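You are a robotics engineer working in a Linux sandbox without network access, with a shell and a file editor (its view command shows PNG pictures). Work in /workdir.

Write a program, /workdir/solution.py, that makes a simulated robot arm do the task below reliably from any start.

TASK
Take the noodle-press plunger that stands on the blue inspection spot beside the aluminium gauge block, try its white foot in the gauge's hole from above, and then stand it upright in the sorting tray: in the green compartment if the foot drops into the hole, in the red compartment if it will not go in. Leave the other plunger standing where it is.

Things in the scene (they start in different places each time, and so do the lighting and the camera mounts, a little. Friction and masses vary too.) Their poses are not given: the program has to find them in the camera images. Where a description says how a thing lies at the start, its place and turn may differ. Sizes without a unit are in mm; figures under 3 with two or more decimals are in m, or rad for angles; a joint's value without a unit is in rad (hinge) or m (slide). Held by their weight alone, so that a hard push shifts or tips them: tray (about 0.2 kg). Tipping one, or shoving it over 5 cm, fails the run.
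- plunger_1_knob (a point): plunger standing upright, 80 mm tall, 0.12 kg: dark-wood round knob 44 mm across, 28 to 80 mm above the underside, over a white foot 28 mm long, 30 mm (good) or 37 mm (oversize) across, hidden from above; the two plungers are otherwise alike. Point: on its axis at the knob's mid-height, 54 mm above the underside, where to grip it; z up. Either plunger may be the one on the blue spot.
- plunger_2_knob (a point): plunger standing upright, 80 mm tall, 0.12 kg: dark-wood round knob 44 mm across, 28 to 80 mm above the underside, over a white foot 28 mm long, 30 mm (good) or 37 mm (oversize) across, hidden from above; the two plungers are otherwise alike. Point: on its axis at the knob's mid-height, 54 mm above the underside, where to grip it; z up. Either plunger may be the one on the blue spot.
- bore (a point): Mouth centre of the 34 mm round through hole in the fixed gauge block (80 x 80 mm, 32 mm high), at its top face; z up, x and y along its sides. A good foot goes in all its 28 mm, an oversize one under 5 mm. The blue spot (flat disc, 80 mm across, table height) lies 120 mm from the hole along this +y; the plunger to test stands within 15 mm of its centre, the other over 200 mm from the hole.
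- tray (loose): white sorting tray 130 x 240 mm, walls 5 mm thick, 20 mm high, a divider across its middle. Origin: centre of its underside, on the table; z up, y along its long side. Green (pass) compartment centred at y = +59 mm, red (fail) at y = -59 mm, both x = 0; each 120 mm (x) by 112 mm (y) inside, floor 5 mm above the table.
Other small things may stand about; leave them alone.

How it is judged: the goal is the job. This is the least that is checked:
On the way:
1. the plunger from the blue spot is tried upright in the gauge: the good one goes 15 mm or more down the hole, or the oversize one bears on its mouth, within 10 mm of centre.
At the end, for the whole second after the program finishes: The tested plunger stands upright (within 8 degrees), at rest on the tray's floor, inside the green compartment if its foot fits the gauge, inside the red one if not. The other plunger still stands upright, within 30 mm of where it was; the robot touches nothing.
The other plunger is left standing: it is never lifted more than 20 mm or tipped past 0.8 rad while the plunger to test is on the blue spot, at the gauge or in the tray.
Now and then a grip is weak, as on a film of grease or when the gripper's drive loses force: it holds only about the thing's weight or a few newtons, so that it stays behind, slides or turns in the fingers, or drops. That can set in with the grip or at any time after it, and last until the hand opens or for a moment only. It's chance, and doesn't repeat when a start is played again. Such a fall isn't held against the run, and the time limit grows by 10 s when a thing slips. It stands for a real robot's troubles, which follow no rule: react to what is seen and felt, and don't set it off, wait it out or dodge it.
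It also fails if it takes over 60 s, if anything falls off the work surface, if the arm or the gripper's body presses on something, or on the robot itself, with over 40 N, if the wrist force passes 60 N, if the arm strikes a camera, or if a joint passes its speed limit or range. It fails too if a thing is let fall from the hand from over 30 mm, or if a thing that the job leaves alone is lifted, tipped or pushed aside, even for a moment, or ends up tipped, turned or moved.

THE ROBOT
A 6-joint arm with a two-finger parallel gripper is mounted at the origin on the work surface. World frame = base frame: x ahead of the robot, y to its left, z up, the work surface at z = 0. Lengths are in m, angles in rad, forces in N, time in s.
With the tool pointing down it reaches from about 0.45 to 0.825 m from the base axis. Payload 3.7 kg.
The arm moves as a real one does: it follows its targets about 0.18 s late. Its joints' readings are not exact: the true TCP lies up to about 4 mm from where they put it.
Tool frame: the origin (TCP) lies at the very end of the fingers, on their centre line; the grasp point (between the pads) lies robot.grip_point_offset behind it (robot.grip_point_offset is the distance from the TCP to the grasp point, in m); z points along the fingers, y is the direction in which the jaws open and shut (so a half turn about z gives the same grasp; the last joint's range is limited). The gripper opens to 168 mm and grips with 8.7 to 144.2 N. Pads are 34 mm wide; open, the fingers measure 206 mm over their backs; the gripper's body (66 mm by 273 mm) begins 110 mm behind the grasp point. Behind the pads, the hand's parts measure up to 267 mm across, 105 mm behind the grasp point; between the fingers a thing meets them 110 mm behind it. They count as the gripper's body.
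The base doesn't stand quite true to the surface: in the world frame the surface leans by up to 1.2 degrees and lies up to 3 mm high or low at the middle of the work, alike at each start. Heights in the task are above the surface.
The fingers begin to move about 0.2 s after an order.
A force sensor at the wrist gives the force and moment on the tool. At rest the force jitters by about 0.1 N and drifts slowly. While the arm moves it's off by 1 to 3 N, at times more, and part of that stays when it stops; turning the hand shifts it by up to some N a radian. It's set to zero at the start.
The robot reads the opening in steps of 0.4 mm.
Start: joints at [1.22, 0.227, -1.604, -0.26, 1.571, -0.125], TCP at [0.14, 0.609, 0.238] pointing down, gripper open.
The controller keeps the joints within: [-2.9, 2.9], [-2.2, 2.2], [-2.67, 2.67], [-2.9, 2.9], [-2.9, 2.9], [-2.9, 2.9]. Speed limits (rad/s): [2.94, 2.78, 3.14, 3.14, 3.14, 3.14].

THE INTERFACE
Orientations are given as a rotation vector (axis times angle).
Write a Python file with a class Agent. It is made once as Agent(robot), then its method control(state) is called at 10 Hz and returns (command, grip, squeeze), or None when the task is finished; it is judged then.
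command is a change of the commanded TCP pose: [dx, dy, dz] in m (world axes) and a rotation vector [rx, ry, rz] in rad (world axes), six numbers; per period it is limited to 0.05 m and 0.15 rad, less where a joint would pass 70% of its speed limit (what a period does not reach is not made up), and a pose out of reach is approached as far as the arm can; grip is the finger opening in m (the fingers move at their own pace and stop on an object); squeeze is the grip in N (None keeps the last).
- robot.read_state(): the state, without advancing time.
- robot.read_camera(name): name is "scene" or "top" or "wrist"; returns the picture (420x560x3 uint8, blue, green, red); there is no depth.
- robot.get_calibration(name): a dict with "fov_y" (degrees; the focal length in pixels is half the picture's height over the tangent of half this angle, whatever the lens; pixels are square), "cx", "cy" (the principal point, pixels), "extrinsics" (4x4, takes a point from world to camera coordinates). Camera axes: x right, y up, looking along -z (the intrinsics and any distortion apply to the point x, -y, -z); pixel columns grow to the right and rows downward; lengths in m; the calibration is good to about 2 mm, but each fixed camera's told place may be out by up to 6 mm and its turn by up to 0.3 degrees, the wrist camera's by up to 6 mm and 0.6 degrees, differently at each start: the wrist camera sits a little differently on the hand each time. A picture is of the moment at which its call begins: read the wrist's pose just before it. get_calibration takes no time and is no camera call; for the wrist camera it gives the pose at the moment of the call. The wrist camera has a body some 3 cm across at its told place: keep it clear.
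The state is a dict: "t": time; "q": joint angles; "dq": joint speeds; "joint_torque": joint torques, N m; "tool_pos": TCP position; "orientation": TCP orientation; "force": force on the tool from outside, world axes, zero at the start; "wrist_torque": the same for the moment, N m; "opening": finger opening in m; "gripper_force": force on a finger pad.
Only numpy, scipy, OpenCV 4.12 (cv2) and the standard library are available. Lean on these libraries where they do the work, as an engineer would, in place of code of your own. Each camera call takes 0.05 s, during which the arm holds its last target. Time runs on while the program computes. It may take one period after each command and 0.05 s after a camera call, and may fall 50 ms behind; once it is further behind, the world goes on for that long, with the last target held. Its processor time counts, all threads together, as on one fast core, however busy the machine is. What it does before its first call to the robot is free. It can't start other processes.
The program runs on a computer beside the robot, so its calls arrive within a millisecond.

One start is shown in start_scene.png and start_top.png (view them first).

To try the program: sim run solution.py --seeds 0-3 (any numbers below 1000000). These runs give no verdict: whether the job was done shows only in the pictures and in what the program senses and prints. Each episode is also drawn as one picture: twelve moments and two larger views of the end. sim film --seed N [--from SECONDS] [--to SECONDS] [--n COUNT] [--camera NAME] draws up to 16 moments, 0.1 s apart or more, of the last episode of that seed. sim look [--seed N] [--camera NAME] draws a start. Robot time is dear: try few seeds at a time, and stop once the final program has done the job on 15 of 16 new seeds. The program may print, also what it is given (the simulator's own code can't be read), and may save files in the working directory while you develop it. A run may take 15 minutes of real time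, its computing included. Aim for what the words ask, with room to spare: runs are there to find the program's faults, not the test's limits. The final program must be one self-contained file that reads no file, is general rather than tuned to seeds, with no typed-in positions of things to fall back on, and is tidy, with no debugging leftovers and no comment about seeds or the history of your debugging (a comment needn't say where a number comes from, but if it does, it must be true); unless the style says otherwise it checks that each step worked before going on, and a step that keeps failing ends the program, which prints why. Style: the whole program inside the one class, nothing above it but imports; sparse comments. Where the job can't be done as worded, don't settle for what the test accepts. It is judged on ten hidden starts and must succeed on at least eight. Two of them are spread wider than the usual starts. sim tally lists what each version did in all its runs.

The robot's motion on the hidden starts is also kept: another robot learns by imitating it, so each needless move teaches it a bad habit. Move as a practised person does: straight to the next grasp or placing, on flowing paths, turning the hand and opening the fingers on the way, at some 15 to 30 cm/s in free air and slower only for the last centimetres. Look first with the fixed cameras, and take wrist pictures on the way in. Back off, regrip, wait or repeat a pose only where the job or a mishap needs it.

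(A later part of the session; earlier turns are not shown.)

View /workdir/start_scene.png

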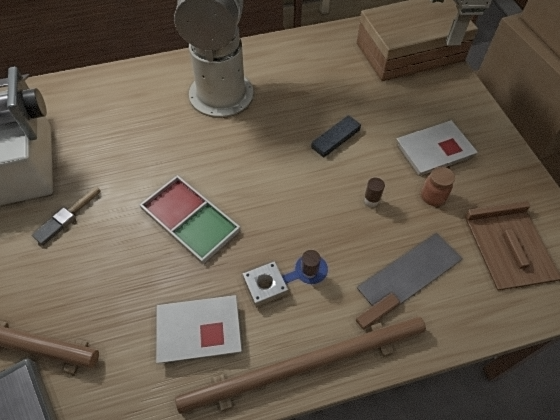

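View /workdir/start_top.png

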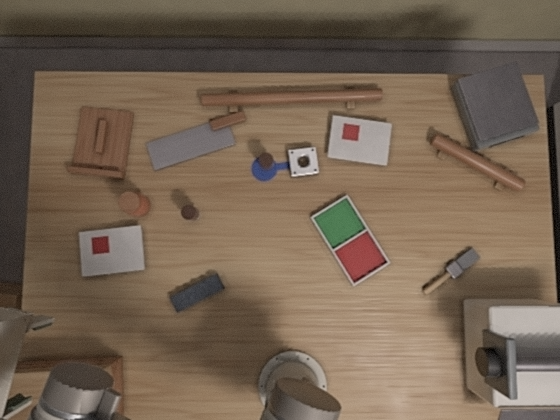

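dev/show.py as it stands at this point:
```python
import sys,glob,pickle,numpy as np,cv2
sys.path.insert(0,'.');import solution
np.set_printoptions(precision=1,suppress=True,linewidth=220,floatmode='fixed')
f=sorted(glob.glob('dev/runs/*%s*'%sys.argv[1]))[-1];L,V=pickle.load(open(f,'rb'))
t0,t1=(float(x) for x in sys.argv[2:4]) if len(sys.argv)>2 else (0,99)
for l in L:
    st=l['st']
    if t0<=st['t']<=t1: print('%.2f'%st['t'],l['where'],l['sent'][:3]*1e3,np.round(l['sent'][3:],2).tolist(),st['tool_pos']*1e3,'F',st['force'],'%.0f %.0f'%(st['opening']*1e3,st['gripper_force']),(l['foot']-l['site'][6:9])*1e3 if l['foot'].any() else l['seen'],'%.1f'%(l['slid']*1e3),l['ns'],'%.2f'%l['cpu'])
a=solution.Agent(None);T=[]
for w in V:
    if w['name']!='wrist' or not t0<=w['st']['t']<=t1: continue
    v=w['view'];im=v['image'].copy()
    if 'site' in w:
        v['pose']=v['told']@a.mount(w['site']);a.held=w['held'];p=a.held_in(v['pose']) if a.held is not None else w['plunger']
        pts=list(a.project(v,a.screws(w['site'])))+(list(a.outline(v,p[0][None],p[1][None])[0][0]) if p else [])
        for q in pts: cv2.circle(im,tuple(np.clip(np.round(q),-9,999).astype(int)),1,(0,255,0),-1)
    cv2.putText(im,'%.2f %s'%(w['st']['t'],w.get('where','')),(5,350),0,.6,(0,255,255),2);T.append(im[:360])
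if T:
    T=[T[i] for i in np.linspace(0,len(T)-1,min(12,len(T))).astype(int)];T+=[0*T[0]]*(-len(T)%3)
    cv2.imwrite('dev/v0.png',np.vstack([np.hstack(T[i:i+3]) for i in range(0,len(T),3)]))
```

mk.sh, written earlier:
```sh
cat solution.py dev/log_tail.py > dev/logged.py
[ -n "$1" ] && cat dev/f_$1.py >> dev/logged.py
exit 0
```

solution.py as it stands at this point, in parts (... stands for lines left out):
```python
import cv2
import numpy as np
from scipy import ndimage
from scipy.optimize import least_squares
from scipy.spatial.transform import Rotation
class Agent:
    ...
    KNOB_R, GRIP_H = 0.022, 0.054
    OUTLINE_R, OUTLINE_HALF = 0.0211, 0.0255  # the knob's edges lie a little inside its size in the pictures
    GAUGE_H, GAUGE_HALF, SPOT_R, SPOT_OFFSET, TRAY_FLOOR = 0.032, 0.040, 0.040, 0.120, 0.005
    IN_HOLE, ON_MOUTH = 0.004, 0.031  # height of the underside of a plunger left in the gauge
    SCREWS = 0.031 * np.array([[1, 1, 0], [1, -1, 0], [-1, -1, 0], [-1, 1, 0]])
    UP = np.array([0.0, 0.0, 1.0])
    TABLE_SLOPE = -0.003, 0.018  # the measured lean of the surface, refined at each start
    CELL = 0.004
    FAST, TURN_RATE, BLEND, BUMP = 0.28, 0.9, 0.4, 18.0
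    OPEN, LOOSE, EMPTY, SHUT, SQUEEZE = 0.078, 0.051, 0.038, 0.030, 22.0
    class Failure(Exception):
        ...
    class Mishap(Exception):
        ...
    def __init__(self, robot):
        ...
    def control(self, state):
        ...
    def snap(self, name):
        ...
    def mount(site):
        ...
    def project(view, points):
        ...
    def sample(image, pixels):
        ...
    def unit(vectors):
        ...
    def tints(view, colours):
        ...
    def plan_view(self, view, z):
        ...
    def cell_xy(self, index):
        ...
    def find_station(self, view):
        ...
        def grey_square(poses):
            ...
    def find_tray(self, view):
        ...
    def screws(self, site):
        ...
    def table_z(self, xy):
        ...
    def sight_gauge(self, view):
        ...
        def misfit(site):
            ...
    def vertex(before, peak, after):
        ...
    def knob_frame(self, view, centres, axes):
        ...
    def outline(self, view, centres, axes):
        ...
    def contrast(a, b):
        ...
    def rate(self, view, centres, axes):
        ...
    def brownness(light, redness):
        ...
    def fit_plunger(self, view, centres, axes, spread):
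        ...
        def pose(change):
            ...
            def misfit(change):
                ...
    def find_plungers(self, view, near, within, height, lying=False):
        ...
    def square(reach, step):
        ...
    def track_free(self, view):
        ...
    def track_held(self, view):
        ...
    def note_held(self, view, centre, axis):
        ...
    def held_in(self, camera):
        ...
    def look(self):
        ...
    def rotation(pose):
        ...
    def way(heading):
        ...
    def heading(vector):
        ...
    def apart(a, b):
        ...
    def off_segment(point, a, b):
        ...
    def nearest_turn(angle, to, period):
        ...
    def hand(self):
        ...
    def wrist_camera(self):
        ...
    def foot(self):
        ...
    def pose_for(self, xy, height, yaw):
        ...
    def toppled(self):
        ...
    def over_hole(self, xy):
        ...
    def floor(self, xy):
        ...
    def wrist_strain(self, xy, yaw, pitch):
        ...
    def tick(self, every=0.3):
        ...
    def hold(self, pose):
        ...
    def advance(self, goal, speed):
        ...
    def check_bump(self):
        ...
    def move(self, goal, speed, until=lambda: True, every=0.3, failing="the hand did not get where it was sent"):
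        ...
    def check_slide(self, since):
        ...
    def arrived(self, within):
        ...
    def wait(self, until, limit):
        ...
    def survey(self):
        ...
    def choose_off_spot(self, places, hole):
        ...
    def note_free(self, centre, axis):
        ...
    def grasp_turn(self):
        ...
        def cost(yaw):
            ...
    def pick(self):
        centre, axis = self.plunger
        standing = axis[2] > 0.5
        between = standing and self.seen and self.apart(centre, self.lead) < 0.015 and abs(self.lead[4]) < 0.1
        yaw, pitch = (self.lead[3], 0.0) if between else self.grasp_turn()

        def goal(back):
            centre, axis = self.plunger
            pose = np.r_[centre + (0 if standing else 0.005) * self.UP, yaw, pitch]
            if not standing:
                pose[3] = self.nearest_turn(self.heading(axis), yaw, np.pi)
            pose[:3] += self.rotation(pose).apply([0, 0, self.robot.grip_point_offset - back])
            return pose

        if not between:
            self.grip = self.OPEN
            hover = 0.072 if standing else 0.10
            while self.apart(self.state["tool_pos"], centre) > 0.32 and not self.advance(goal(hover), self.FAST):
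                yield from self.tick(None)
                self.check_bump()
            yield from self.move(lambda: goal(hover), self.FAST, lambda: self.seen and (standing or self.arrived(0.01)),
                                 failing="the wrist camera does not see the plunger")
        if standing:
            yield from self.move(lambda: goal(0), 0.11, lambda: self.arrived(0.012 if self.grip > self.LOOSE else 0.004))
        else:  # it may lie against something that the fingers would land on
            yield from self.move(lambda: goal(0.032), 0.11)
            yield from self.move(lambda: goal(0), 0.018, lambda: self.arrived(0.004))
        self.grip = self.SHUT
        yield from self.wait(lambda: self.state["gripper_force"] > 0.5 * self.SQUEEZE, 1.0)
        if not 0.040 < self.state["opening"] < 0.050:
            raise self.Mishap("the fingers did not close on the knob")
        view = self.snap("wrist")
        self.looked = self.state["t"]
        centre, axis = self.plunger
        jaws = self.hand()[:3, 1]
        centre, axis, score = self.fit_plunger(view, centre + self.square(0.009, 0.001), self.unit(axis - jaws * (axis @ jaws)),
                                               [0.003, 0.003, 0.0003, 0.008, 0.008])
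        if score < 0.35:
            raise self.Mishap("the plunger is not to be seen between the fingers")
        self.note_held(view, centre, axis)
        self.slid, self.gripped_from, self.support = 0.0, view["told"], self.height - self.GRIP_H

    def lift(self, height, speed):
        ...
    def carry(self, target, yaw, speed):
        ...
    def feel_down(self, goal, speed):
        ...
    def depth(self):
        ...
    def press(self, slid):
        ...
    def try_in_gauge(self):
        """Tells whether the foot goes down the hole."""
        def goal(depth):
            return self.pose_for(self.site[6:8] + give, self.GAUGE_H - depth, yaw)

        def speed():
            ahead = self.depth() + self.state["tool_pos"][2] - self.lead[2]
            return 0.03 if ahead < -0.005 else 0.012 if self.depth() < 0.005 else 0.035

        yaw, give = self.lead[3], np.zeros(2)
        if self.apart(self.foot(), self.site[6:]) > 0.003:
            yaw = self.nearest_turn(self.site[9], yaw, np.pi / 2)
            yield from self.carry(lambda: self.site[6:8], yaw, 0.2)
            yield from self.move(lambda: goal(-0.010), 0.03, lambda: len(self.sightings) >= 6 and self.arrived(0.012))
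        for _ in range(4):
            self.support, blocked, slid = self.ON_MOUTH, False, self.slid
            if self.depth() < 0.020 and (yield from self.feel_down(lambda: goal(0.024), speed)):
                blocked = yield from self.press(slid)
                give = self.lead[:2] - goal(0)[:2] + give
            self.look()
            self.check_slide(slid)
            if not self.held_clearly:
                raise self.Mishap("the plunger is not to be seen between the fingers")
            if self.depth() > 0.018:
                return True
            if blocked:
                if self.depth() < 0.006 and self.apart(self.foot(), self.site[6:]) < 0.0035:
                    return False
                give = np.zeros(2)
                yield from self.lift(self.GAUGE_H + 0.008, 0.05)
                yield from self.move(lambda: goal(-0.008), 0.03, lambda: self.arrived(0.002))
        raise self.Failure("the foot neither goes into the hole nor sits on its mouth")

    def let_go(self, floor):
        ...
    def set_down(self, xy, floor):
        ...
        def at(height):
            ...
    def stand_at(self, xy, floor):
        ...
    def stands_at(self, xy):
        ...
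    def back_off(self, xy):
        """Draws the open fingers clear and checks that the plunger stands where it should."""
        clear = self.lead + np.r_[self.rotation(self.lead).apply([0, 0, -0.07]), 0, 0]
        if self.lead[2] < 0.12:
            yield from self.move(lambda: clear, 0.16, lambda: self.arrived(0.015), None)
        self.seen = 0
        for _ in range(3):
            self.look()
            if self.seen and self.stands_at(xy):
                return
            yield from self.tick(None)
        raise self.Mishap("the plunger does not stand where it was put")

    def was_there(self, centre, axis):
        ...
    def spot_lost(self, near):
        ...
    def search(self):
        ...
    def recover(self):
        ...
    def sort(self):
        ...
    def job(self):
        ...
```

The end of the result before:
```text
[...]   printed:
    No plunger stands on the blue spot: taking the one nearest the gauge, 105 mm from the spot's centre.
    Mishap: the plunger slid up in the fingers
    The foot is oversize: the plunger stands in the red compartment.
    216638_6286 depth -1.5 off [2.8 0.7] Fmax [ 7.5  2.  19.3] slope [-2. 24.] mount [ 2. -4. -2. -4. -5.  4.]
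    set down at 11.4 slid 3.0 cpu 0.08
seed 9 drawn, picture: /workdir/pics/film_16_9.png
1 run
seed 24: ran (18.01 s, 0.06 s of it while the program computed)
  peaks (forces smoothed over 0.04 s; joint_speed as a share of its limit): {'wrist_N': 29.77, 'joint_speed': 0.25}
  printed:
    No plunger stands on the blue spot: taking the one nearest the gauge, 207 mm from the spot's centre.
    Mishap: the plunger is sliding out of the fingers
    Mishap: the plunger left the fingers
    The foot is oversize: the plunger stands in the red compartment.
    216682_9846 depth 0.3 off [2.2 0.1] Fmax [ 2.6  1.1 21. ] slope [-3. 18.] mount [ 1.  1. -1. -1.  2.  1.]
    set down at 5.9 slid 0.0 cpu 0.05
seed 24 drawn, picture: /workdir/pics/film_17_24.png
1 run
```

```bash
cd /workdir; python3 dev/show.py 6286 6.5 16 | cut -c1-170
```

View /workdir/dev/v0.png

```text
6.58 sort/try_in_gauge/feel_down [678.6  33.7  74.4] [0.34, 0.0] [679.5  34.2  80.8] F [-0.6 -0.1 -1.4] 44 22 [1.4 0.5 6.8] 0.0 34 0.03
6.72 sort/try_in_gauge/feel_down [678.6  33.7  73.2] [0.34, 0.0] [678.8  34.1  77.5] F [-1.0 -1.1 -1.8] 44 22 [0.6 0.5 3.5] 0.0 34 0.00
6.83 sort/try_in_gauge/feel_down [678.6  33.7  72.0] [0.34, 0.0] [678.9  34.1  76.2] F [-0.7 -0.7 -1.1] 44 22 [0.7 0.5 2.2] 0.0 34 0.00
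6.92 sort/try_in_gauge/feel_down [678.5  33.7  70.2] [0.34, 0.0] [678.8  34.1  74.8] F [-0.6 -1.1 -1.1] 44 22 [0.8 0.5 0.8] 0.0 36 0.03
7.08 sort/try_in_gauge/feel_down [678.5  33.7  69.0] [0.34, 0.0] [678.7  34.1  72.9] F [-0.9 -1.0 -1.6] 44 22 [ 0.6  0.5 -1.1] 0.0 36 0.00
7.17 sort/try_in_gauge/press [678.5  33.7  71.5] [0.34, 0.0] [679.5  34.1  72.7] F [-2.9 -1.3  8.2] 44 22 [ 1.5  0.4 -1.3] 0.0 36 0.00
7.28 sort/try_in_gauge/press [678.3  33.7  71.6] [0.34, 0.0] [680.3  34.0  72.6] F [-3.4 -1.2 13.7] 44 22 [ 2.5  0.4 -1.4] 0.0 38 0.04
7.42 sort/try_in_gauge/press [678.3  33.7  70.8] [0.34, 0.0] [679.8  34.0  72.2] F [-1.0 -0.5  0.1] 45 0 [ 2.0  0.4 -1.8] 0.0 38 0.00
7.53 sort/try_in_gauge/press [678.3  33.7  70.0] [0.34, 0.0] [678.8  34.0  71.4] F [-0.8 -1.4 -0.2] 45 0 [ 0.9  0.4 -2.6] 0.0 38 0.00
7.62 sort/try_in_gauge/press [678.3  33.7  69.2] [0.34, 0.0] [678.5  34.0  71.1] F [-0.6 -1.0  0.3] 45 0 [ 0.6  0.5 -2.8] 0.0 40 0.03
7.78 sort/try_in_gauge/press [678.3  33.7  68.4] [0.34, 0.0] [678.4  34.1  70.9] F [-0.5 -1.0  0.1] 45 0 [ 0.5  0.5 -3.0] 0.0 40 0.00
7.88 sort/try_in_gauge/press [678.3  33.7  67.6] [0.34, 0.0] [678.6  34.0  70.7] F [-0.6 -0.8 -0.1] 45 0 [ 0.7  0.5 -3.2] 0.0 40 0.00
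7.97 sort/try_in_gauge/press [678.3  33.7  66.8] [0.34, 0.0] [678.6  34.0  69.8] F [-0.6 -0.7  0.1] 45 0 [ 0.7  0.5 -4.2] 0.0 42 0.03
8.12 sort/try_in_gauge/press [678.3  33.6  66.0] [0.34, 0.0] [678.4  34.1  68.3] F [-0.9 -1.4 -0.3] 45 0 [ 0.5  0.5 -5.7] 0.0 42 0.00
8.22 sort/try_in_gauge/press [678.3  33.6  65.2] [0.34, 0.0] [678.4  34.1  67.7] F [-0.9 -0.9 -0.2] 45 0 [ 0.6  0.5 -6.3] 0.0 42 0.00
8.32 recover/set_down/let_go/wait [678.3  33.6  66.6] [0.34, 0.0] [678.5  34.1  67.0] F [-1.3 -1.2 -0.3] 45 0 0 4.9 46 0.08
8.53 recover/set_down/let_go/wait [678.3  33.6  66.6] [0.34, 0.0] [678.3  34.1  65.8] F [-1.2 -1.4 -0.4] 45 0 0 4.9 46 0.00
8.62 recover/set_down/let_go/wait [678.3  33.6  66.6] [0.34, 0.0] [678.3  34.1  65.8] F [-0.9 -1.1 -0.1] 45 0 0 4.9 46 0.00
8.72 sort/pick/move [678.4  33.0  67.6] [0.34, 0.0] [678.1  34.1  66.0] F [-1.0 -0.5 -0.5] 50 0 1 4.9 48 0.05
8.88 sort/pick/move [678.6  31.8  69.6] [0.34, 0.0] [678.0  34.1  66.5] F [-0.4 -0.5 -0.5] 51 0 1 4.9 48 0.00
8.97 sort/pick/move [678.8  31.0  70.9] [0.34, 0.0] [677.8  33.8  66.9] F [-0.7 -0.6 -1.1] 51 0 1 4.9 48 0.00
9.07 sort/pick/move [678.8  29.7  72.6] [0.34, 0.0] [678.1  33.0  68.4] F [-1.4 -0.7 -0.7] 51 0 2 4.9 50 0.06
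9.22 sort/pick/wait [678.7  29.4  72.6] [0.34, 0.0] [678.9  31.6  71.1] F [-0.6 -1.0  0.3] 51 0 2 4.9 50 0.00
9.32 sort/pick/wait [678.6  29.1  72.6] [0.34, 0.0] [678.9  30.8  72.2] F [-1.0 -0.6 -1.2] 51 0 2 4.9 50 0.00
9.43 sort/pick/wait [678.5  28.8  72.6] [0.34, 0.0] [679.0  30.1  72.9] F [-0.9 -1.2 -0.5] 51 0 2 4.9 50 0.00
9.53 sort/try_in_gauge/feel_down [678.4  28.7  72.4] [0.34, 0.0] [679.0  29.7  73.2] F [-0.8 -1.7 -1.1] 45 21 [-1.2 -2.7 -1.0] 0.0 50 0.04
9.68 sort/try_in_gauge/feel_down [678.5  28.9  71.6] [0.34, 0.0] [679.0  29.4  73.3] F [-1.0 -0.6 -1.0] 45 21 [-1.2 -3.0 -0.9] 0.0 50 0.00
9.78 sort/try_in_gauge/feel_down [678.6  29.0  70.8] [0.34, 0.0] [679.0  29.3  73.3] F [-1.0 -0.7 -0.9] 45 21 [-1.2 -3.1 -0.8] 0.0 50 0.00
9.88 sort/try_in_gauge/feel_down [678.7  29.2  69.1] [0.34, 0.0] [678.9  29.3  73.2] F [-1.2 -0.8 -0.6] 45 21 [1.9 0.4 2.2] 3.0 52 0.05
10.03 sort/try_in_gauge/press [678.7  29.2  71.7] [0.34, 0.0] [679.4  29.3  72.9] F [-4.1  0.5  7.8] 45 21 [2.5 0.4 1.9] 3.0 52 0.00
10.12 sort/try_in_gauge/press [678.3  29.4  71.9] [0.34, 0.0] [679.7  29.5  72.5] F [-7.5  1.5 19.3] 45 22 [2.8 0.7 1.5] 3.0 52 0.00
10.22 sort/try_in_gauge/press [678.0  29.5  72.1] [0.34, 0.0] [679.8  29.6  72.5] F [-5.7  1.1 14.4] 45 22 [2.8 0.7 1.5] 3.0 54 0.04
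10.38 sort/try_in_gauge/press [677.9  29.6  71.9] [0.34, 0.0] [679.3  29.6  72.7] F [-2.0 -0.8  5.4] 45 22 [2.3 0.7 1.6] 3.0 54 0.00
10.47 sort/try_in_gauge/press [677.9  29.6  71.8] [0.34, 0.0] [679.1  29.5  72.8] F [-1.6 -0.5  2.6] 45 21 [2.1 0.7 1.8] 3.0 54 0.00
10.57 sort/try_in_gauge/press [677.9  29.7  71.6] [0.34, 0.0] [678.9  29.5  72.7] F [-1.3 -0.6  3.6] 45 22 [1.8 0.6 1.7] 3.0 56 0.03
10.72 sort/try_in_gauge/press [677.9  29.6  71.5] [0.34, 0.0] [678.6  29.5  72.7] F [-0.5 -1.9  4.8] 45 22 [1.6 0.5 1.6] 3.0 56 0.00
10.82 sort/try_in_gauge/press [677.9  29.6  71.4] [0.34, 0.0] [678.5  29.5  72.7] F [-0.5 -2.0  5.8] 45 22 [1.5 0.5 1.6] 3.0 56 0.00
10.93 sort/stand_at/carry/lift/move [677.9  29.6  74.0] [0.34, 0.0] [678.5  29.5  72.7] F [-0.4 -2.0  6.0] 45 22 [1.5 0.5 1.6] 3.0 60 0.07
11.12 sort/stand_at/carry/lift/move [677.9  29.6  79.0] [0.34, 0.0] [678.5  29.5  72.7] F [-0.6 -2.1  5.0] 45 22 [1.5 0.5 1.6] 3.0 60 0.00
11.22 sort/stand_at/carry/lift/move [677.9  29.6  82.7] [0.34, 0.0] [677.7  29.4  72.9] F [ 1.4 -2.9 -0.5] 45 21 [0.6 0.4 1.8] 3.0 60 0.00
11.32 sort/stand_at/carry/lift/move [677.9  29.6  85.9] [0.34, 0.0] [676.3  29.6  74.7] F [-0.8 -1.1 -2.5] 45 4 [-1.0  0.7  3.6] 3.0 60 0.00
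11.43 sort/stand_at/carry/lift/move [677.9  29.6  87.3] [0.34, 0.0] [677.1  29.9  79.5] F [-0.7 -1.4 -1.6] 45 4 [-0.1  0.9  8.4] 3.0 60 0.00
11.53 sort/stand_at/carry [675.5  25.6  87.7] [0.34, 0.0] [677.9  29.9  84.1] F [-1.0 -1.7 -0.6] 45 4 [ 0.9  1.0 13.1] 3.0 60 0.02
11.68 sort/stand_at/carry [665.9   9.6  87.4] [0.34, 0.01] [678.1  30.0  87.4] F [-1.4 -0.7 -2.3] 45 4 [ 1.0  1.0 16.3] 3.0 60 0.00
11.78 sort/stand_at/carry [655.4  -7.7  87.1] [0.34, 0.01] [676.8  28.4  88.0] F [ 0.4  1.4 -0.9] 45 4 [-0.3 -0.5 16.9] 3.0 60 0.00
11.88 sort/stand_at/carry [634.4 -42.3  86.5] [0.34, 0.02] [670.2  19.6  86.8] F [-0.7  0.4 -0.5] 45 4 [-7.1 -9.3 15.8] 3.0 60 0.03
12.03 sort/stand_at/carry [620.0 -66.2  86.0] [0.34, 0.02] [658.2  -3.3  88.0] F [1.4 0.1 0.4] 45 4 [-19.1 -32.3  16.9] 3.0 60 0.00
12.12 sort/stand_at/carry [605.5 -90.2  85.6] [0.34, 0.03] [645.7 -23.9  87.3] F [-0.6  1.5 -3.0] 45 4 [-31.8 -53.0  16.2] 3.0 60 0.00
12.22 sort/stand_at/carry [ 583.7 -126.1   84.9] [0.34, 0.04] [630.5 -49.8  87.2] F [-0.2 -2.5 -2.0] 45 4 [-47.3 -79.0  16.1] 3.0 60 0.02
12.38 sort/stand_at/carry [ 569.2 -150.1   84.5] [0.34, 0.04] [611.0 -83.9  87.8] F [ 0.1  2.4 -0.5] 45 4 [ -67.0 -113.2   16.7] 3.0 60 0.00
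12.47 sort/stand_at/carry [ 554.7 -174.0   84.0] [0.34, 0.05] [ 596.4 -106.7   86.6] F [-1.5  2.0 -1.7] 45 4 [ -81.8 -136.1   15.5] 3.0 60 0.00
12.57 sort/stand_at/carry [ 533.0 -209.9   83.4] [0.34, 0.06] [ 580.3 -133.4   86.0] F [-0.7 -0.9 -2.2] 45 4 [ -98.2 -162.8   14.9] 3.0 60 0.03
12.72 sort/stand_at/carry [ 518.5 -233.9   82.9] [0.34, 0.06] [ 560.0 -167.5   86.1] F [-0.6 -1.1 -2.6] 45 4 [-118.7 -197.1   15.0] 3.0 60 0.00
12.82 sort/stand_at/carry [ 504.0 -257.8   82.5] [0.34, 0.07] [ 545.8 -190.4   85.1] F [ 0.5  0.3 -2.9] 45 4 [-133.2 -220.1   14.0] 3.0 60 0.00
12.93 sort/stand_at/set_down/move [ 487.2 -285.5   79.0] [0.34, 0.08] [ 529.6 -217.1   84.6] F [-0.3 -1.5 -1.4] 45 4 [-149.6 -246.8   13.5] 3.0 60 0.03
13.07 sort/stand_at/set_down/move [ 480.1 -297.4   74.2] [0.34, 0.08] [ 509.3 -250.8   84.2] F [-1.7  0.2 -0.3] 45 4 [-170.2 -280.7   13.2] 3.0 60 0.00
13.18 sort/stand_at/set_down/move [ 476.1 -303.9   67.6] [0.34, 0.08] [ 497.8 -270.2   82.9] F [-2.8 -2.7 -0.7] 45 4 [-181.8 -300.1   11.8] 3.0 60 0.00
13.28 sort/stand_at/set_down/move [ 475.3 -305.2   56.2] [0.34, 0.08] [ 487.2 -288.0   79.9] F [-1.2 -3.3  0.1] 45 4 [-192.6 -318.1    8.8] 3.0 60 0.02
13.43 sort/stand_at/set_down/move [ 475.3 -305.2   50.2] [0.34, 0.08] [ 478.3 -300.9   70.8] F [-2.2 -1.7 -1.0] 45 4 [-201.7 -331.0   -0.2] 3.0 60 0.00
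13.53 sort/stand_at/set_down/move [ 475.3 -305.2   46.3] [0.34, 0.08] [ 477.1 -303.2   63.5] F [-0.7 -0.6 -0.8] 45 4 [-202.8 -333.2   -7.6] 3.0 60 0.00
13.62 sort/stand_at/set_down/feel_down [ 475.3 -305.2   43.4] [0.34, 0.08] [ 476.1 -303.1   54.8] F [-0.5 -0.2 -2.2] 45 4 [-204.0 -333.0  -16.2] 3.0 60 0.03
13.78 sort/stand_at/set_down/feel_down [ 475.3 -305.2   42.6] [0.34, 0.08] [ 475.4 -303.2   47.3] F [-1.1 -0.5 -1.8] 45 4 [-204.7 -333.2  -23.7] 3.0 60 0.00
13.88 sort/stand_at/set_down/feel_down [ 475.3 -305.2   41.7] [0.34, 0.08] [ 475.9 -304.1   45.8] F [-0.7 -0.7 -1.3] 45 4 [-204.2 -334.1  -25.2] 3.0 60 0.00
13.97 sort/stand_at/set_down/feel_down [ 475.3 -305.2   40.0] [0.34, 0.08] [ 475.9 -304.5   44.5] F [-0.3 -0.8 -1.3] 45 4 [-204.2 -334.5  -26.5] 3.0 60 0.03
14.12 sort/stand_at/set_down/feel_down [ 475.3 -305.2   38.8] [0.34, 0.08] [ 475.7 -304.7   43.0] F [-0.9 -0.7 -1.3] 45 4 [-204.3 -334.8  -28.1] 3.0 60 0.00
14.22 sort/stand_at/set_down/let_go/wait [ 475.3 -305.2   42.2] [0.34, 0.08] [ 476.1 -305.1   42.2] F [-0.5  0.6  3.8] 45 3 0 3.0 60 0.00
14.32 sort/stand_at/set_down/let_go/wait [ 475.3 -305.2   42.2] [0.34, 0.08] [ 475.7 -304.8   40.7] F [-0.6 -0.4 -1.4] 45 0 0 3.0 60 0.00
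14.43 sort/stand_at/set_down/let_go/wait [ 475.3 -305.2   42.2] [0.34, 0.08] [ 475.2 -304.6   40.5] F [-0.5 -1.3 -0.7] 45 0 0 3.0 60 0.00
14.53 sort/back_off/move [ 475.5 -305.1   44.9] [0.34, 0.08] [ 475.0 -304.5   41.4] F [-0.4 -0.9 -0.4] 55 0 0 3.0 60 0.00
14.62 sort/back_off/move [ 476.0 -305.0   51.1] [0.34, 0.08] [ 475.0 -304.4   42.2] F [-0.6 -0.8 -0.6] 70 0 0 3.0 60 0.00
14.72 sort/back_off/move [ 476.8 -304.7   60.8] [0.34, 0.08] [ 474.8 -304.2   43.4] F [-1.2 -0.6 -1.2] 77 0 0 3.0 60 0.00
14.82 sort/back_off/move [ 477.8 -304.3   74.1] [0.34, 0.08] [ 474.9 -304.3   47.4] F [-1.2 -0.7 -1.1] 78 0 0 3.0 60 0.00
14.93 sort/back_off/move [ 478.9 -304.0   88.4] [0.34, 0.08] [ 475.6 -304.6   55.3] F [-0.6 -1.1 -1.2] 78 0 0 3.0 60 0.00
15.03 sort/back_off/move [ 479.7 -303.7   99.5] [0.34, 0.08] [ 476.8 -304.5   66.8] F [ 0.2  0.1 -0.9] 78 0 0 3.0 60 0.00
15.12 sort/back_off/move [ 480.3 -303.5  107.0] [0.34, 0.08] [ 478.3 -304.5   80.3] F [-0.3 -0.3 -0.1] 78 0 0 3.0 60 0.00
15.22 sort/back_off/move [ 480.6 -303.4  111.0] [0.34, 0.08] [ 479.8 -304.6   93.3] F [-1.5 -1.1  0.2] 78 0 0 3.0 60 0.00
15.32  [ 480.6 -303.4  111.0] [0.34, 0.08] [ 480.7 -304.5  103.4] F [-0.8 -1.1  0.1] 78 0 1 3.0 60 0.04
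```

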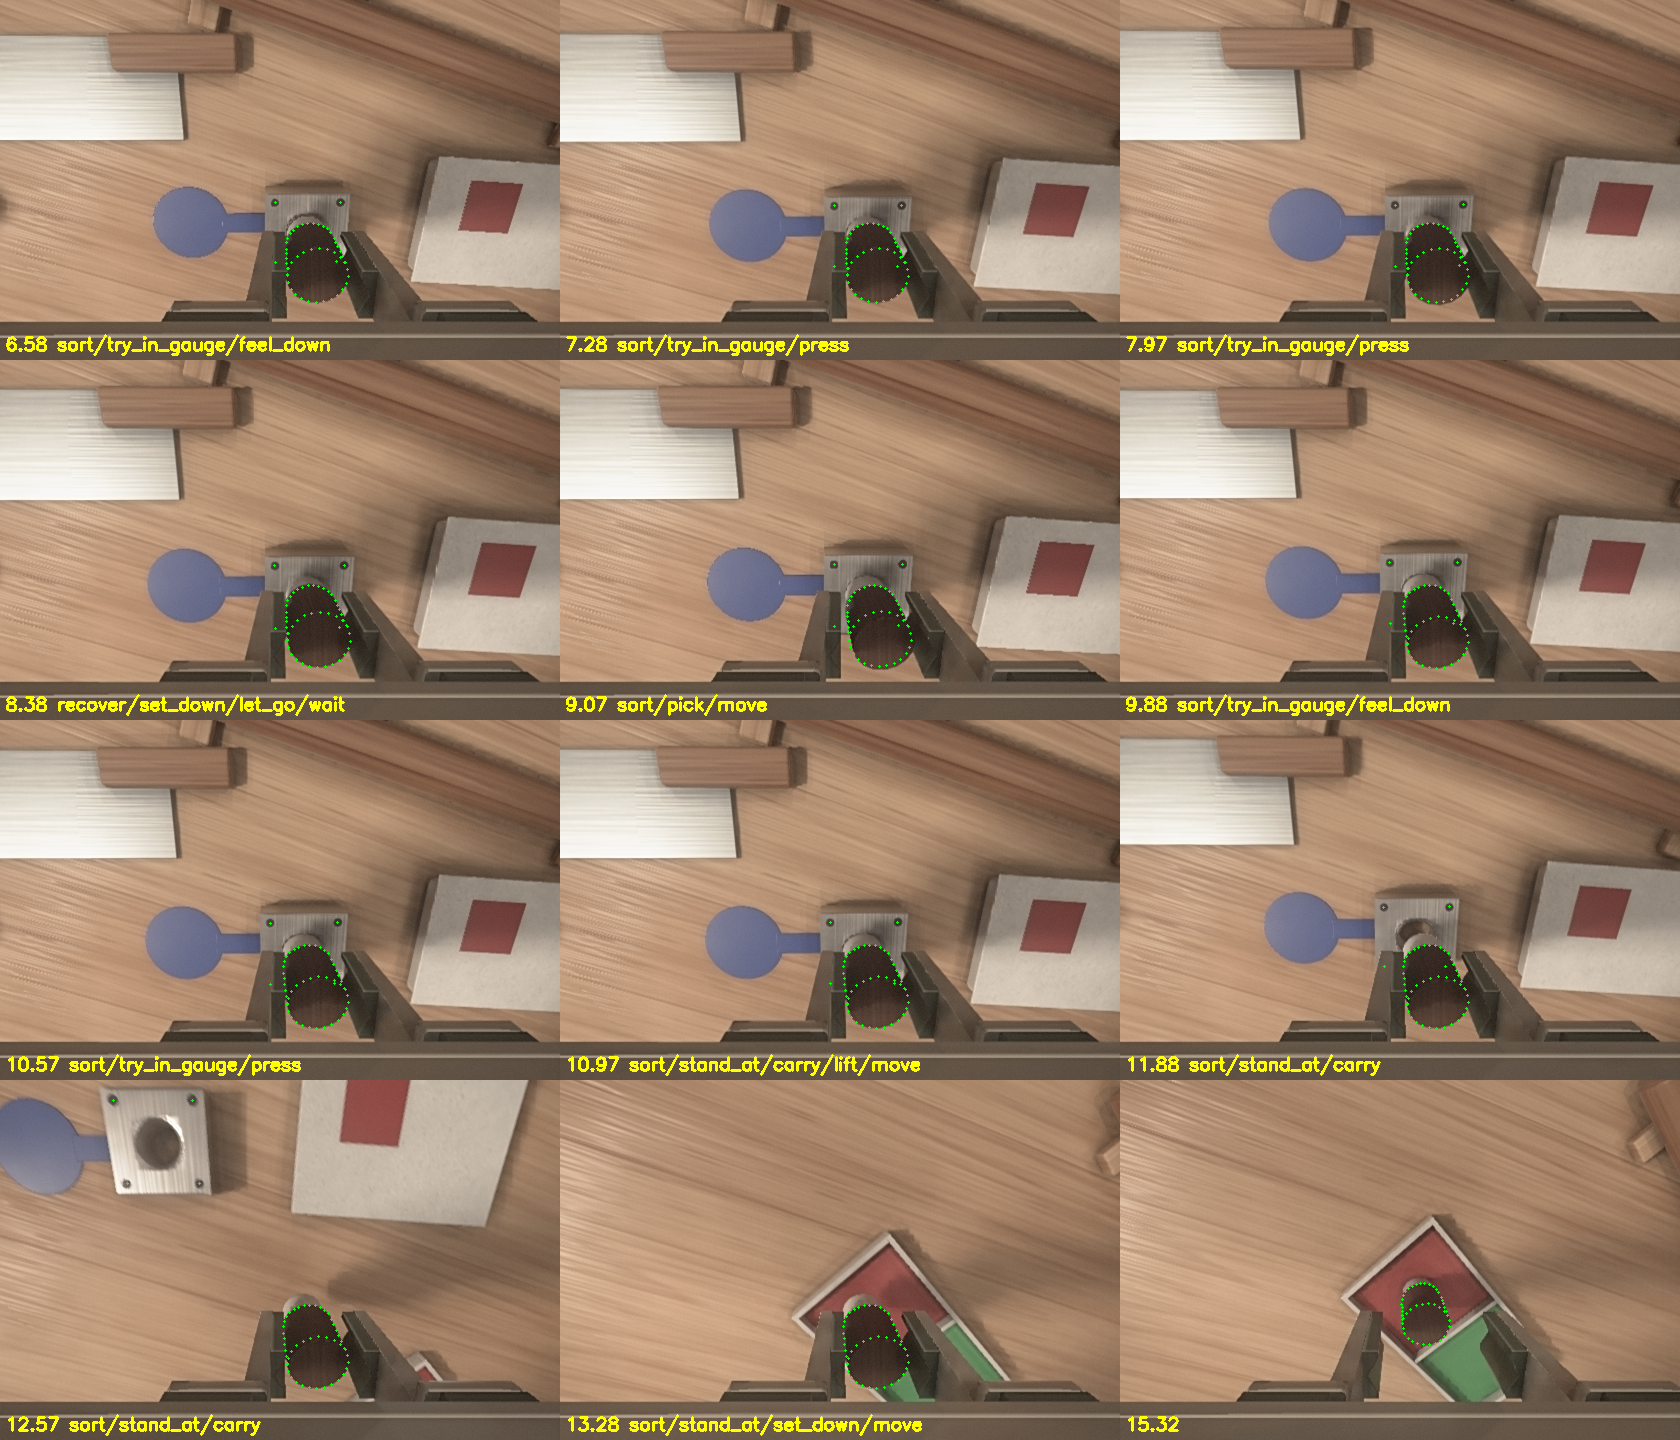

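```bash
cd /workdir; python3 - <<'E'
exec(open('dev/ed.py').read())
rep('''        between = standing and self.seen and self.apart(centre, self.lead) < 0.015 and abs(self.lead[4]) < 0.1
''','''        between = standing and self.seen and self.apart(centre, self.lead) < 0.015 and abs(self.lead[4]) < 0.1
        caged = between and self.grip == self.LOOSE
''')
rep('''self.robot.grip_point_offset - back])
''','''self.robot.grip_point_offset - back])
            if caged:  # closing where the hand is rights a plunger that leans on the hole's mouth
                pose[:2] = self.lead[:2]
''')
rep("0.012 if self.grip > self.LOOSE else 0.004","0.004 if caged else 0.012")
rep("if self.depth() < 0.006 and self.apart","if self.depth() < 0.008 and self.apart")
rep('raise self.Failure("the foot neither','raise self.Mishap("the foot neither')
rep("for _ in range(4):\n            self.support","for _ in range(3):\n            self.support")
rep('''        if self.apart(self.foot(), self.site[6:]) > 0.003:
''','''        if self.apart(self.foot(), self.site[6:]) > 0.004:
''')
save()
E
sed -n '/---- Motion/,$p' solution.py; awk 'length>120' solution.py | wc -l; sh dev/mk.sh; for s in 20 32 33 36; do sim run dev/logged.py --seeds $s & done; wait
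```

```text
    # ---- Motion

    def tick(self, every=0.3):
        yield
        if every and self.state["t"] - self.looked > every - 0.01:
            self.look()
        now = self.robot.read_state()["t"]
        self.dt, self.now = min(now - self.now, 0.15), now
        self.clock += self.dt
        if self.held is not None and self.state["opening"] < self.EMPTY:
            raise self.Mishap("the plunger left the fingers")

    def hold(self, pose):
        """Commands a pose at once, without blending."""
        self.lead = pose.copy()
        self.trail = [(self.clock - 0.1, pose.copy())]

    def advance(self, goal, speed):
        rest = goal - self.lead
        time = max(np.linalg.norm(rest[:3]) / speed, np.linalg.norm(rest[3:]) / self.TURN_RATE, 1e-9)
        self.lead = self.lead + rest * min(1, self.dt / time)
        return time <= self.dt

    def check_bump(self):
        if np.linalg.norm(self.state["force"]) > self.BUMP:
            self.hold(np.r_[self.state["tool_pos"] + 0.003 * self.unit(self.state["force"]), self.sent[3:]])
            raise self.Mishap("the hand met something")

    def move(self, goal, speed, until=lambda: True, every=0.3, failing="the hand did not get where it was sent"):
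        """Leads the hand to goal(), which may shift on the way, and stays with it for until()."""
        waited = 0
        while True:
            arrived = self.advance(goal(), speed)
            yield from self.tick(every)
            self.check_bump()
            if arrived and until():
                return
            waited += arrived
            if waited > 20:
                self.sent[:3] = self.state["tool_pos"]
                self.hold(self.sent)
                raise self.Mishap(failing)

    def check_slide(self, since):
        if self.slid > since + 0.004:
            raise self.Mishap("the plunger slid up in the fingers")

    def arrived(self, within):
        return np.linalg.norm(self.state["tool_pos"] - self.lead[:3]) < within

    def wait(self, until, limit):
        for _ in range(round(limit / 0.1)):
            if until():
                break
            yield from self.tick(None)

    # ---- Steps

    def survey(self):
        """Finds the gauge, the tray and the plungers with the fixed cameras."""
        scene, top = self.snap("scene"), self.snap("top")
        stations = [self.find_station(view) for view in (scene, top)]
        trays = [tray for tray in map(self.find_tray, (scene, top)) if tray is not None]
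        known = [station for station in stations if station is not None]
        if not known or not trays:
            raise self.Mishap("the gauge or the tray is not to be seen")
        (self.spot, hole), self.tray = np.mean(known, 0), np.mean(trays, 0)
        self.site[6:] = *hole, self.GAUGE_H, self.heading(self.spot - hole), *self.TABLE_SLOPE
        self.site_prior = self.site.copy()
        shift = np.zeros(3) if stations[0] is None else np.r_[(np.mean(known, 0) - stations[0]).mean(0), 0]
        things = [(score, centre + shift) for score, centre, _ in self.find_plungers(scene, hole, 0.55, self.GRIP_H)]
        places = [centre for score, centre in things if score > 0.5][:2]
        on_spot = [centre for score, centre in things if score > 0.35 and self.apart(centre, self.spot) < self.SPOT_R]
        chosen = on_spot[0] if on_spot else self.choose_off_spot(places, hole)
        self.others = [centre for centre in places if centre is not chosen]
        self.first_view, self.first_place = top, chosen
        self.note_free(chosen, self.UP)

    def choose_off_spot(self, places, hole):
        """With the spot empty, the plunger to test is the one at the gauge's side: the other stands well away."""
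        places = sorted(places, key=lambda place: self.apart(place, hole))
        gaps = [self.apart(place, hole) for place in places]
        if not places or len(places) < 2 and gaps[0] > 0.2:
            raise self.Mishap("no plunger is to be seen on the blue spot or near the gauge")
        if gaps[0] > 0.2 and gaps[1] - gaps[0] < 0.015:
            raise self.Failure("no plunger stands on the blue spot, and neither is plainly the one to test")
        print(f"No plunger stands on the blue spot: taking the one nearest the gauge, "
              f"{1000 * self.apart(places[0], self.spot):.0f} mm from the spot's centre.")
        return places[0]

    def note_free(self, centre, axis):
        self.plunger, self.held = (centre, axis), None
        self.height, self.seen = centre[2] - self.table_z(centre), 0

    def grasp_turn(self):
        """Yaw and pitch for the grasp: square to the gauge and clear of the other plunger, or across a lying one."""
        centre, axis = self.plunger
        outward = self.heading(centre)
        if axis[2] < 0.5:
            yaw = self.nearest_turn(self.heading(axis), outward, np.pi)
            pitches = np.sign(self.way(yaw) @ axis) * np.linspace(0.65, 0.35, 7)
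            return yaw, min(pitches, key=lambda pitch: self.wrist_strain(centre, yaw, pitch))
        best = self.nearest_turn(self.site[9] + np.pi / 2, outward, np.pi)  # the gauge is then in view beside the fingers

        def cost(yaw):
            jaw = 0.055 * self.way(yaw + np.pi / 2)
            room = min((self.off_segment(other, centre - jaw, centre + jaw) for other in self.others), default=1)
            return abs(yaw - best) + 100 * max(0, 0.055 - room)

        return min(best + np.linspace(-1.4, 1.4, 29), key=cost), 0.0

    def pick(self):
        centre, axis = self.plunger
        standing = axis[2] > 0.5
        between = standing and self.seen and self.apart(centre, self.lead) < 0.015 and abs(self.lead[4]) < 0.1
        caged = between and self.grip == self.LOOSE
        yaw, pitch = (self.lead[3], 0.0) if between else self.grasp_turn()

        def goal(back):
            centre, axis = self.plunger
            pose = np.r_[centre + (0 if standing else 0.005) * self.UP, yaw, pitch]
            if not standing:
                pose[3] = self.nearest_turn(self.heading(axis), yaw, np.pi)
            pose[:3] += self.rotation(pose).apply([0, 0, self.robot.grip_point_offset - back])
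            if caged:  # closing where the hand is rights a plunger that leans on the hole's mouth
                pose[:2] = self.lead[:2]
            return pose

        if not between:
            self.grip = self.OPEN
            hover = 0.072 if standing else 0.10
            while self.apart(self.state["tool_pos"], centre) > 0.32 and not self.advance(goal(hover), self.FAST):
                yield from self.tick(None)
                self.check_bump()
            yield from self.move(lambda: goal(hover), self.FAST, lambda: self.seen and (standing or self.arrived(0.01)),
                                 failing="the wrist camera does not see the plunger")
        if standing:
            yield from self.move(lambda: goal(0), 0.11, lambda: self.arrived(0.004 if caged else 0.012))
        else:  # it may lie against something that the fingers would land on
            yield from self.move(lambda: goal(0.032), 0.11)
            yield from self.move(lambda: goal(0), 0.018, lambda: self.arrived(0.004))
        self.grip = self.SHUT
        yield from self.wait(lambda: self.state["gripper_force"] > 0.5 * self.SQUEEZE, 1.0)
        if not 0.040 < self.state["opening"] < 0.050:
            raise self.Mishap("the fingers did not close on the knob")
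        view = self.snap("wrist")
        self.looked = self.state["t"]
        centre, axis = self.plunger
        jaws = self.hand()[:3, 1]
        centre, axis, score = self.fit_plunger(view, centre + self.square(0.009, 0.001), self.unit(axis - jaws * (axis @ jaws)),
                                               [0.003, 0.003, 0.0003, 0.008, 0.008])
        if score < 0.35:
            raise self.Mishap("the plunger is not to be seen between the fingers")
        self.note_held(view, centre, axis)
        self.slid, self.gripped_from, self.support = 0.0, view["told"], self.height - self.GRIP_H

    def lift(self, height, speed):
        """Raises the held plunger straight up and makes sure that it has come along."""
        start, slid = self.state["tool_pos"][2], self.slid
        goal = self.lead.copy()
        goal[2] += max(self.table_z(self.foot()) + height - self.foot()[2], 0.015)
        yield from self.move(lambda: goal, speed, lambda: self.state["tool_pos"][2] > start + 0.007 and self.arrived(0.024), None)
        self.look()
        if self.slid < slid - 0.005:
            raise self.Mishap("the plunger stayed behind")
        self.support = None

    def carry(self, target, yaw, speed):
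        """Lifts the plunger and takes it above target(), over the gauge's top or, if need be, the other plunger."""
        start = self.foot()
        in_way = any(self.off_segment(other, start, target()) < min(0.085, self.apart(other, start) - 0.005)
                     for other in self.others)
        height = 0.11 if in_way or self.toppled() else self.GAUGE_H + 0.018
        yield from self.lift(height, 0.08 if self.over_hole(start) else 0.14)
        slid = self.slid
        while True:
            arrived = self.advance(self.pose_for(target(), height, yaw), speed)
            yield from self.tick()
            self.check_bump()
            if arrived:
                break
            if self.slid < slid - 0.008 and self.floor(self.foot() + self.sent[:3] - self.state["tool_pos"]) is not None:
                raise self.Mishap("the plunger is sliding out of the fingers")
        if height > 0.1:
            yield from self.move(lambda: self.pose_for(target(), 0.05, yaw), 0.1)

    def feel_down(self, goal, speed):
        """Lowers the plunger towards goal() and tells whether it met something."""
        forces, waited, slid = [self.state["force"]] * 3, 0, self.slid
        while waited < 8:
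            waited += self.advance(goal(), speed())
            yield from self.tick()
            self.rest_force = np.median(forces[-6:], 0)
            forces.append(self.state["force"])
            if self.state["force"][2] > self.rest_force[2] + 3.5 or self.slid > slid + 0.004:
                self.hold(np.r_[self.sent[:2], self.state["tool_pos"][2] - 0.0012, self.sent[3:]])
                return True
            if waited and self.arrived(0.002):
                break
        return False

    def depth(self):
        return self.site[8] - self.foot()[2]

    def press(self, slid):
        """Leans on the hole's mouth, giving way sideways; tells whether the foot stayed out under a firm push."""
        firm, depth = 0, self.depth()
        for _ in range(20):
            self.check_slide(slid)
            yield from self.tick()
            force = self.state["force"] - self.rest_force
            if self.depth() > max(0.007, depth + 0.003):
                return False
            firm += force[2] > 6
            if firm >= 5:
                return True
            step = np.clip(np.r_[force[:2] * 6e-5, (force[2] - 11) * 2.5e-5], -0.0005, 0.0005)
            self.hold(self.lead + np.r_[step[:2], step[2] if force[2] > 2 else -0.0008, 0, 0])
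        raise self.Mishap("the plunger cannot be pressed firmly")

    def try_in_gauge(self):
        """Tells whether the foot goes down the hole."""
        def goal(depth):
            return self.pose_for(self.site[6:8] + give, self.GAUGE_H - depth, yaw)

        def speed():
            ahead = self.depth() + self.state["tool_pos"][2] - self.lead[2]
            return 0.03 if ahead < -0.005 else 0.012 if self.depth() < 0.005 else 0.035

        yaw, give = self.lead[3], np.zeros(2)
        if self.apart(self.foot(), self.site[6:]) > 0.004:
            yaw = self.nearest_turn(self.site[9], yaw, np.pi / 2)
            yield from self.carry(lambda: self.site[6:8], yaw, 0.2)
            yield from self.move(lambda: goal(-0.010), 0.03, lambda: len(self.sightings) >= 6 and self.arrived(0.012))
        for _ in range(3):
            self.support, blocked, slid = self.ON_MOUTH, False, self.slid
            if self.depth() < 0.020 and (yield from self.feel_down(lambda: goal(0.024), speed)):
                blocked = yield from self.press(slid)
                give = self.lead[:2] - goal(0)[:2] + give
            self.look()
            self.check_slide(slid)
            if not self.held_clearly:
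                raise self.Mishap("the plunger is not to be seen between the fingers")
            if self.depth() > 0.018:
                return True
            if blocked:
                if self.depth() < 0.008 and self.apart(self.foot(), self.site[6:]) < 0.0035:
                    return False
                give = np.zeros(2)
                yield from self.lift(self.GAUGE_H + 0.008, 0.05)
                yield from self.move(lambda: goal(-0.008), 0.03, lambda: self.arrived(0.002))
        raise self.Mishap("the foot neither goes into the hole nor sits on its mouth")

    def let_go(self, floor):
        """Opens the fingers, on the gauge only so far that they keep the plunger from toppling."""
        centre, _ = self.held_in(self.wrist_camera())
        self.note_free(np.r_[centre[:2], self.table_z(centre) + floor + self.GRIP_H], self.UP)
        caged = self.over_hole(centre) and self.state["opening"] > self.EMPTY
        self.grip = self.LOOSE if caged else self.OPEN
        yield from self.wait(lambda: self.state["opening"] > self.LOOSE - 0.001, 1.0)

    def set_down(self, xy, floor):
        """Lowers the plunger until it stands, and lets go."""
        def at(height):
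            return self.pose_for(xy, floor + height, self.lead[3])

        self.support = floor
        if self.lead[2] > at(0.009)[2] and not self.over_hole(xy):
            yield from self.move(lambda: at(0.007), 0.09, lambda: self.arrived(0.02))
        if self.foot()[2] > self.table_z(xy) + floor + 0.005:
            yield from self.feel_down(lambda: at(-0.010), lambda: 0.012)
        self.hold(np.r_[self.sent[:2], self.state["tool_pos"][2], self.sent[3:]])
        yield from self.let_go(floor)

    def stand_at(self, xy, floor):
        """Carries the plunger to a place and stands it there, with a leaning hand if it was picked up lying."""
        yaw = self.lead[3]
        pitch = self.pose_for(xy, 0, yaw)[4]
        if abs(pitch) > 0.3:
            yaw = min(self.heading(xy) + np.linspace(-2, 2, 41),
                      key=lambda turn: 10 * self.wrist_strain(xy, turn, pitch) + 0.1 * abs(turn - self.lead[3]))
        yield from self.carry(lambda: xy, yaw, self.FAST)
        yield from self.set_down(xy, floor)

    def stands_at(self, xy):
        return self.held is None and self.plunger[1][2] > 0.5 and self.apart(self.plunger[0], xy) < 0.03

    def back_off(self, xy):
        """Draws the open fingers clear and checks that the plunger stands where it should."""
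        clear = self.lead + np.r_[self.rotation(self.lead).apply([0, 0, -0.07]), 0, 0]
        if self.lead[2] < 0.12:
            yield from self.move(lambda: clear, 0.16, lambda: self.arrived(0.015), None)
        self.seen = 0
        for _ in range(3):
            self.look()
            if self.seen and self.stands_at(xy):
                return
            yield from self.tick(None)
        raise self.Mishap("the plunger does not stand where it was put")

    def was_there(self, centre, axis):
        """Whether something else with this outline was at this place from the start."""
        if any(self.apart(centre, other) < 0.05 for other in self.others):
            return True
        edges, _ = self.rate(self.first_view, centre + self.square(0.012, 0.003), axis)
        return edges.max() > 0.4 and self.floor(centre) == 0 and self.apart(centre, self.first_place) > 0.06

    def spot_lost(self, near):
        """The likeliest pose of the lost plunger, standing or lying, or None."""
        for name in ("wrist", "scene", "top"):
            view = self.snap(name)
            things = self.find_plungers(view, near, 0.35, self.GRIP_H)
            things += self.find_plungers(view, near, 0.35, self.KNOB_R, lying=True)
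            things += self.find_plungers(view, self.site[6:8], 0.05, self.GRIP_H + self.GAUGE_H)
            for score, centre, axis in sorted(things, key=lambda thing: -thing[0]):
                if score > 0.42 and not self.was_there(centre, axis):
                    return centre + (self.floor(centre) or 0) * self.UP, axis
        return None

    def search(self):
        """Looks for the plunger from above, then from further off, until it is seen at rest."""
        near, outward = self.state["tool_pos"], self.heading(self.state["tool_pos"])
        self.plunger, self.grip = None, max(self.grip, self.OPEN)
        above = np.r_[self.lead[:2], max(self.lead[2], 0.13), self.lead[3:]]
        yield from self.move(lambda: above, 0.15, every=None)
        self.grip = 0.15
        for vantage in (np.r_[above[:2], 0.18, above[3], 0], np.r_[0.48 * self.way(outward)[:2], 0.28, outward, 0],
                        np.r_[0.55 * self.way(outward + 0.6)[:2], 0.28, outward + 0.6, 0]):
            yield from self.move(lambda: vantage, 0.2, lambda: self.arrived(0.01), None)
            last = self.spot_lost(near)
            for _ in range(10):
                if last is None:
                    break
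                yield from self.wait(lambda: False, 0.2)
                found = self.spot_lost(near)
                if found and self.apart(found[0], last[0]) < 0.004:
                    return self.note_free(*found)
                last = found
        raise self.Failure("the plunger is lost or keeps rolling")

    def recover(self):
        """Puts down a plunger that is still in the fingers, and finds it again wherever it is."""
        self.hold(self.sent if np.linalg.norm(self.state["force"]) < self.BUMP else self.lead)
        if self.held is not None:
            if self.state["opening"] < self.EMPTY or self.toppled() and self.support is not None:
                yield from self.let_go(self.support or 0)
            else:
                yield from self.wait(lambda: self.arrived(0.003), 0.6)
                self.look()
                foot = self.foot()
                floor = self.floor(foot) if self.support is None else self.support
                if self.over_hole(foot):
                    floor = self.IN_HOLE if self.fits else self.ON_MOUTH
                if floor is None or self.toppled():
                    yield from self.lift(self.GAUGE_H + 0.03, 0.1)
                    return
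                yield from self.set_down(foot, floor)
            yield from self.wait(lambda: self.state["opening"] > self.grip - 0.008, 0.6)
            self.look()
            if self.seen:
                return
        yield from self.search()

    def sort(self):
        """Does whatever is left of the job."""
        if self.fits is None:
            if self.held is None:
                yield from self.pick()
            if self.toppled():
                yield from self.stand_at(self.spot, 0.0)
                yield from self.back_off(self.spot)
                yield from self.pick()
            self.fits = yield from self.try_in_gauge()
        compartment = self.tray[0 if self.fits else 1]
        if not self.stands_at(compartment):
            if self.held is None:
                yield from self.pick()
            yield from self.stand_at(compartment, self.TRAY_FLOOR)
        yield from self.back_off(compartment)

    def job(self):
        self.sent = np.r_[self.state["tool_pos"], self.heading(self.hand()[:3, 0]), 0.0]
        self.hold(self.sent)
        surveyed = False
        for _ in range(9):
            try:
                if surveyed:
                    yield from self.recover()
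                else:
                    self.survey()
                    surveyed = True
                yield from self.sort()
            except self.Mishap as mishap:
                print("Mishap:", mishap)
            else:
                print("The foot fits: the plunger stands in the green compartment." if self.fits else
                      "The foot is oversize: the plunger stands in the red compartment.")
                return
        raise self.Failure("the mishaps above keep recurring")
7
seed 20: ran (13.53 s, 0.08 s of it while the program computed)
  peaks (forces smoothed over 0.04 s; joint_speed as a share of its limit): {'wrist_N': 33.49, 'joint_speed': 0.25}
  printed:
    No plunger stands on the blue spot: taking the one nearest the gauge, 142 mm from the spot's centre.
    The foot is oversize: the plunger stands in the red compartment.
    216751_12185 depth 1.7 off [2.2 0.3] Fmax [ 3.2  1.4 17.1] slope [-5. 17.] mount [ 0. -1. -0.  9.  5.  7.]
    set down at 3.4 slid 0.0 cpu 0.06
seed 36: ran (14.15 s)
  peaks (forces smoothed over 0.04 s; joint_speed as a share of its limit): {'wrist_N': 16.17, 'joint_speed': 0.34}
  printed:
    The foot fits: the plunger stands in the green compartment.
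    216751_12191 depth 20.6 off [0.  0.2] Fmax [1.7 1.1 2. ] slope [ 0. 21.] mount [ 0.  1. -1. -6. -3.  6.]
    set down at 6.3 slid 0.0 cpu 0.06
seed 20 drawn, picture: /workdir/pics/film_20_20.png
1 run
seed 36 drawn, picture: /workdir/pics/film_21_36.png
1 run
seed 33: ran (14.52 s, 0.07 s of it while the program computed)
  peaks (forces smoothed over 0.04 s; joint_speed as a share of its limit): {'wrist_N': 23.15, 'joint_speed': 0.21}
  printed:
    The foot fits: the plunger stands in the green compartment.
    216751_12182 depth 20.3 off [ 0.1 -0.1] Fmax [0.9 2.  2. ] slope [-4. 23.] mount [ 2.  2. -0. -3. -2. -0.]
    set down at 6.2 slid 0.0 cpu 0.06
seed 33 drawn, picture: /workdir/pics/film_18_33.png
1 run
seed 32: ran (14.27 s, 0.07 s of it while the program computed)
  peaks (forces smoothed over 0.04 s; joint_speed as a share of its limit): {'wrist_N': 24.38, 'joint_speed': 0.22}
  printed:
    No plunger stands on the blue spot: taking the one nearest the gauge, 191 mm from the spot's centre.
    The foot is oversize: the plunger stands in the red compartment.
    216751_12187 depth 5.0 off [ 0.7 -1.3] Fmax [ 6.6  6.4 24.5] slope [ 0. 21.] mount [  1.   1.  -1.   2. -12.  -2.]
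    set down at 6.3 slid 1.2 cpu 0.07
seed 32 drawn, picture: /workdir/pics/film_19_32.png
1 run
```

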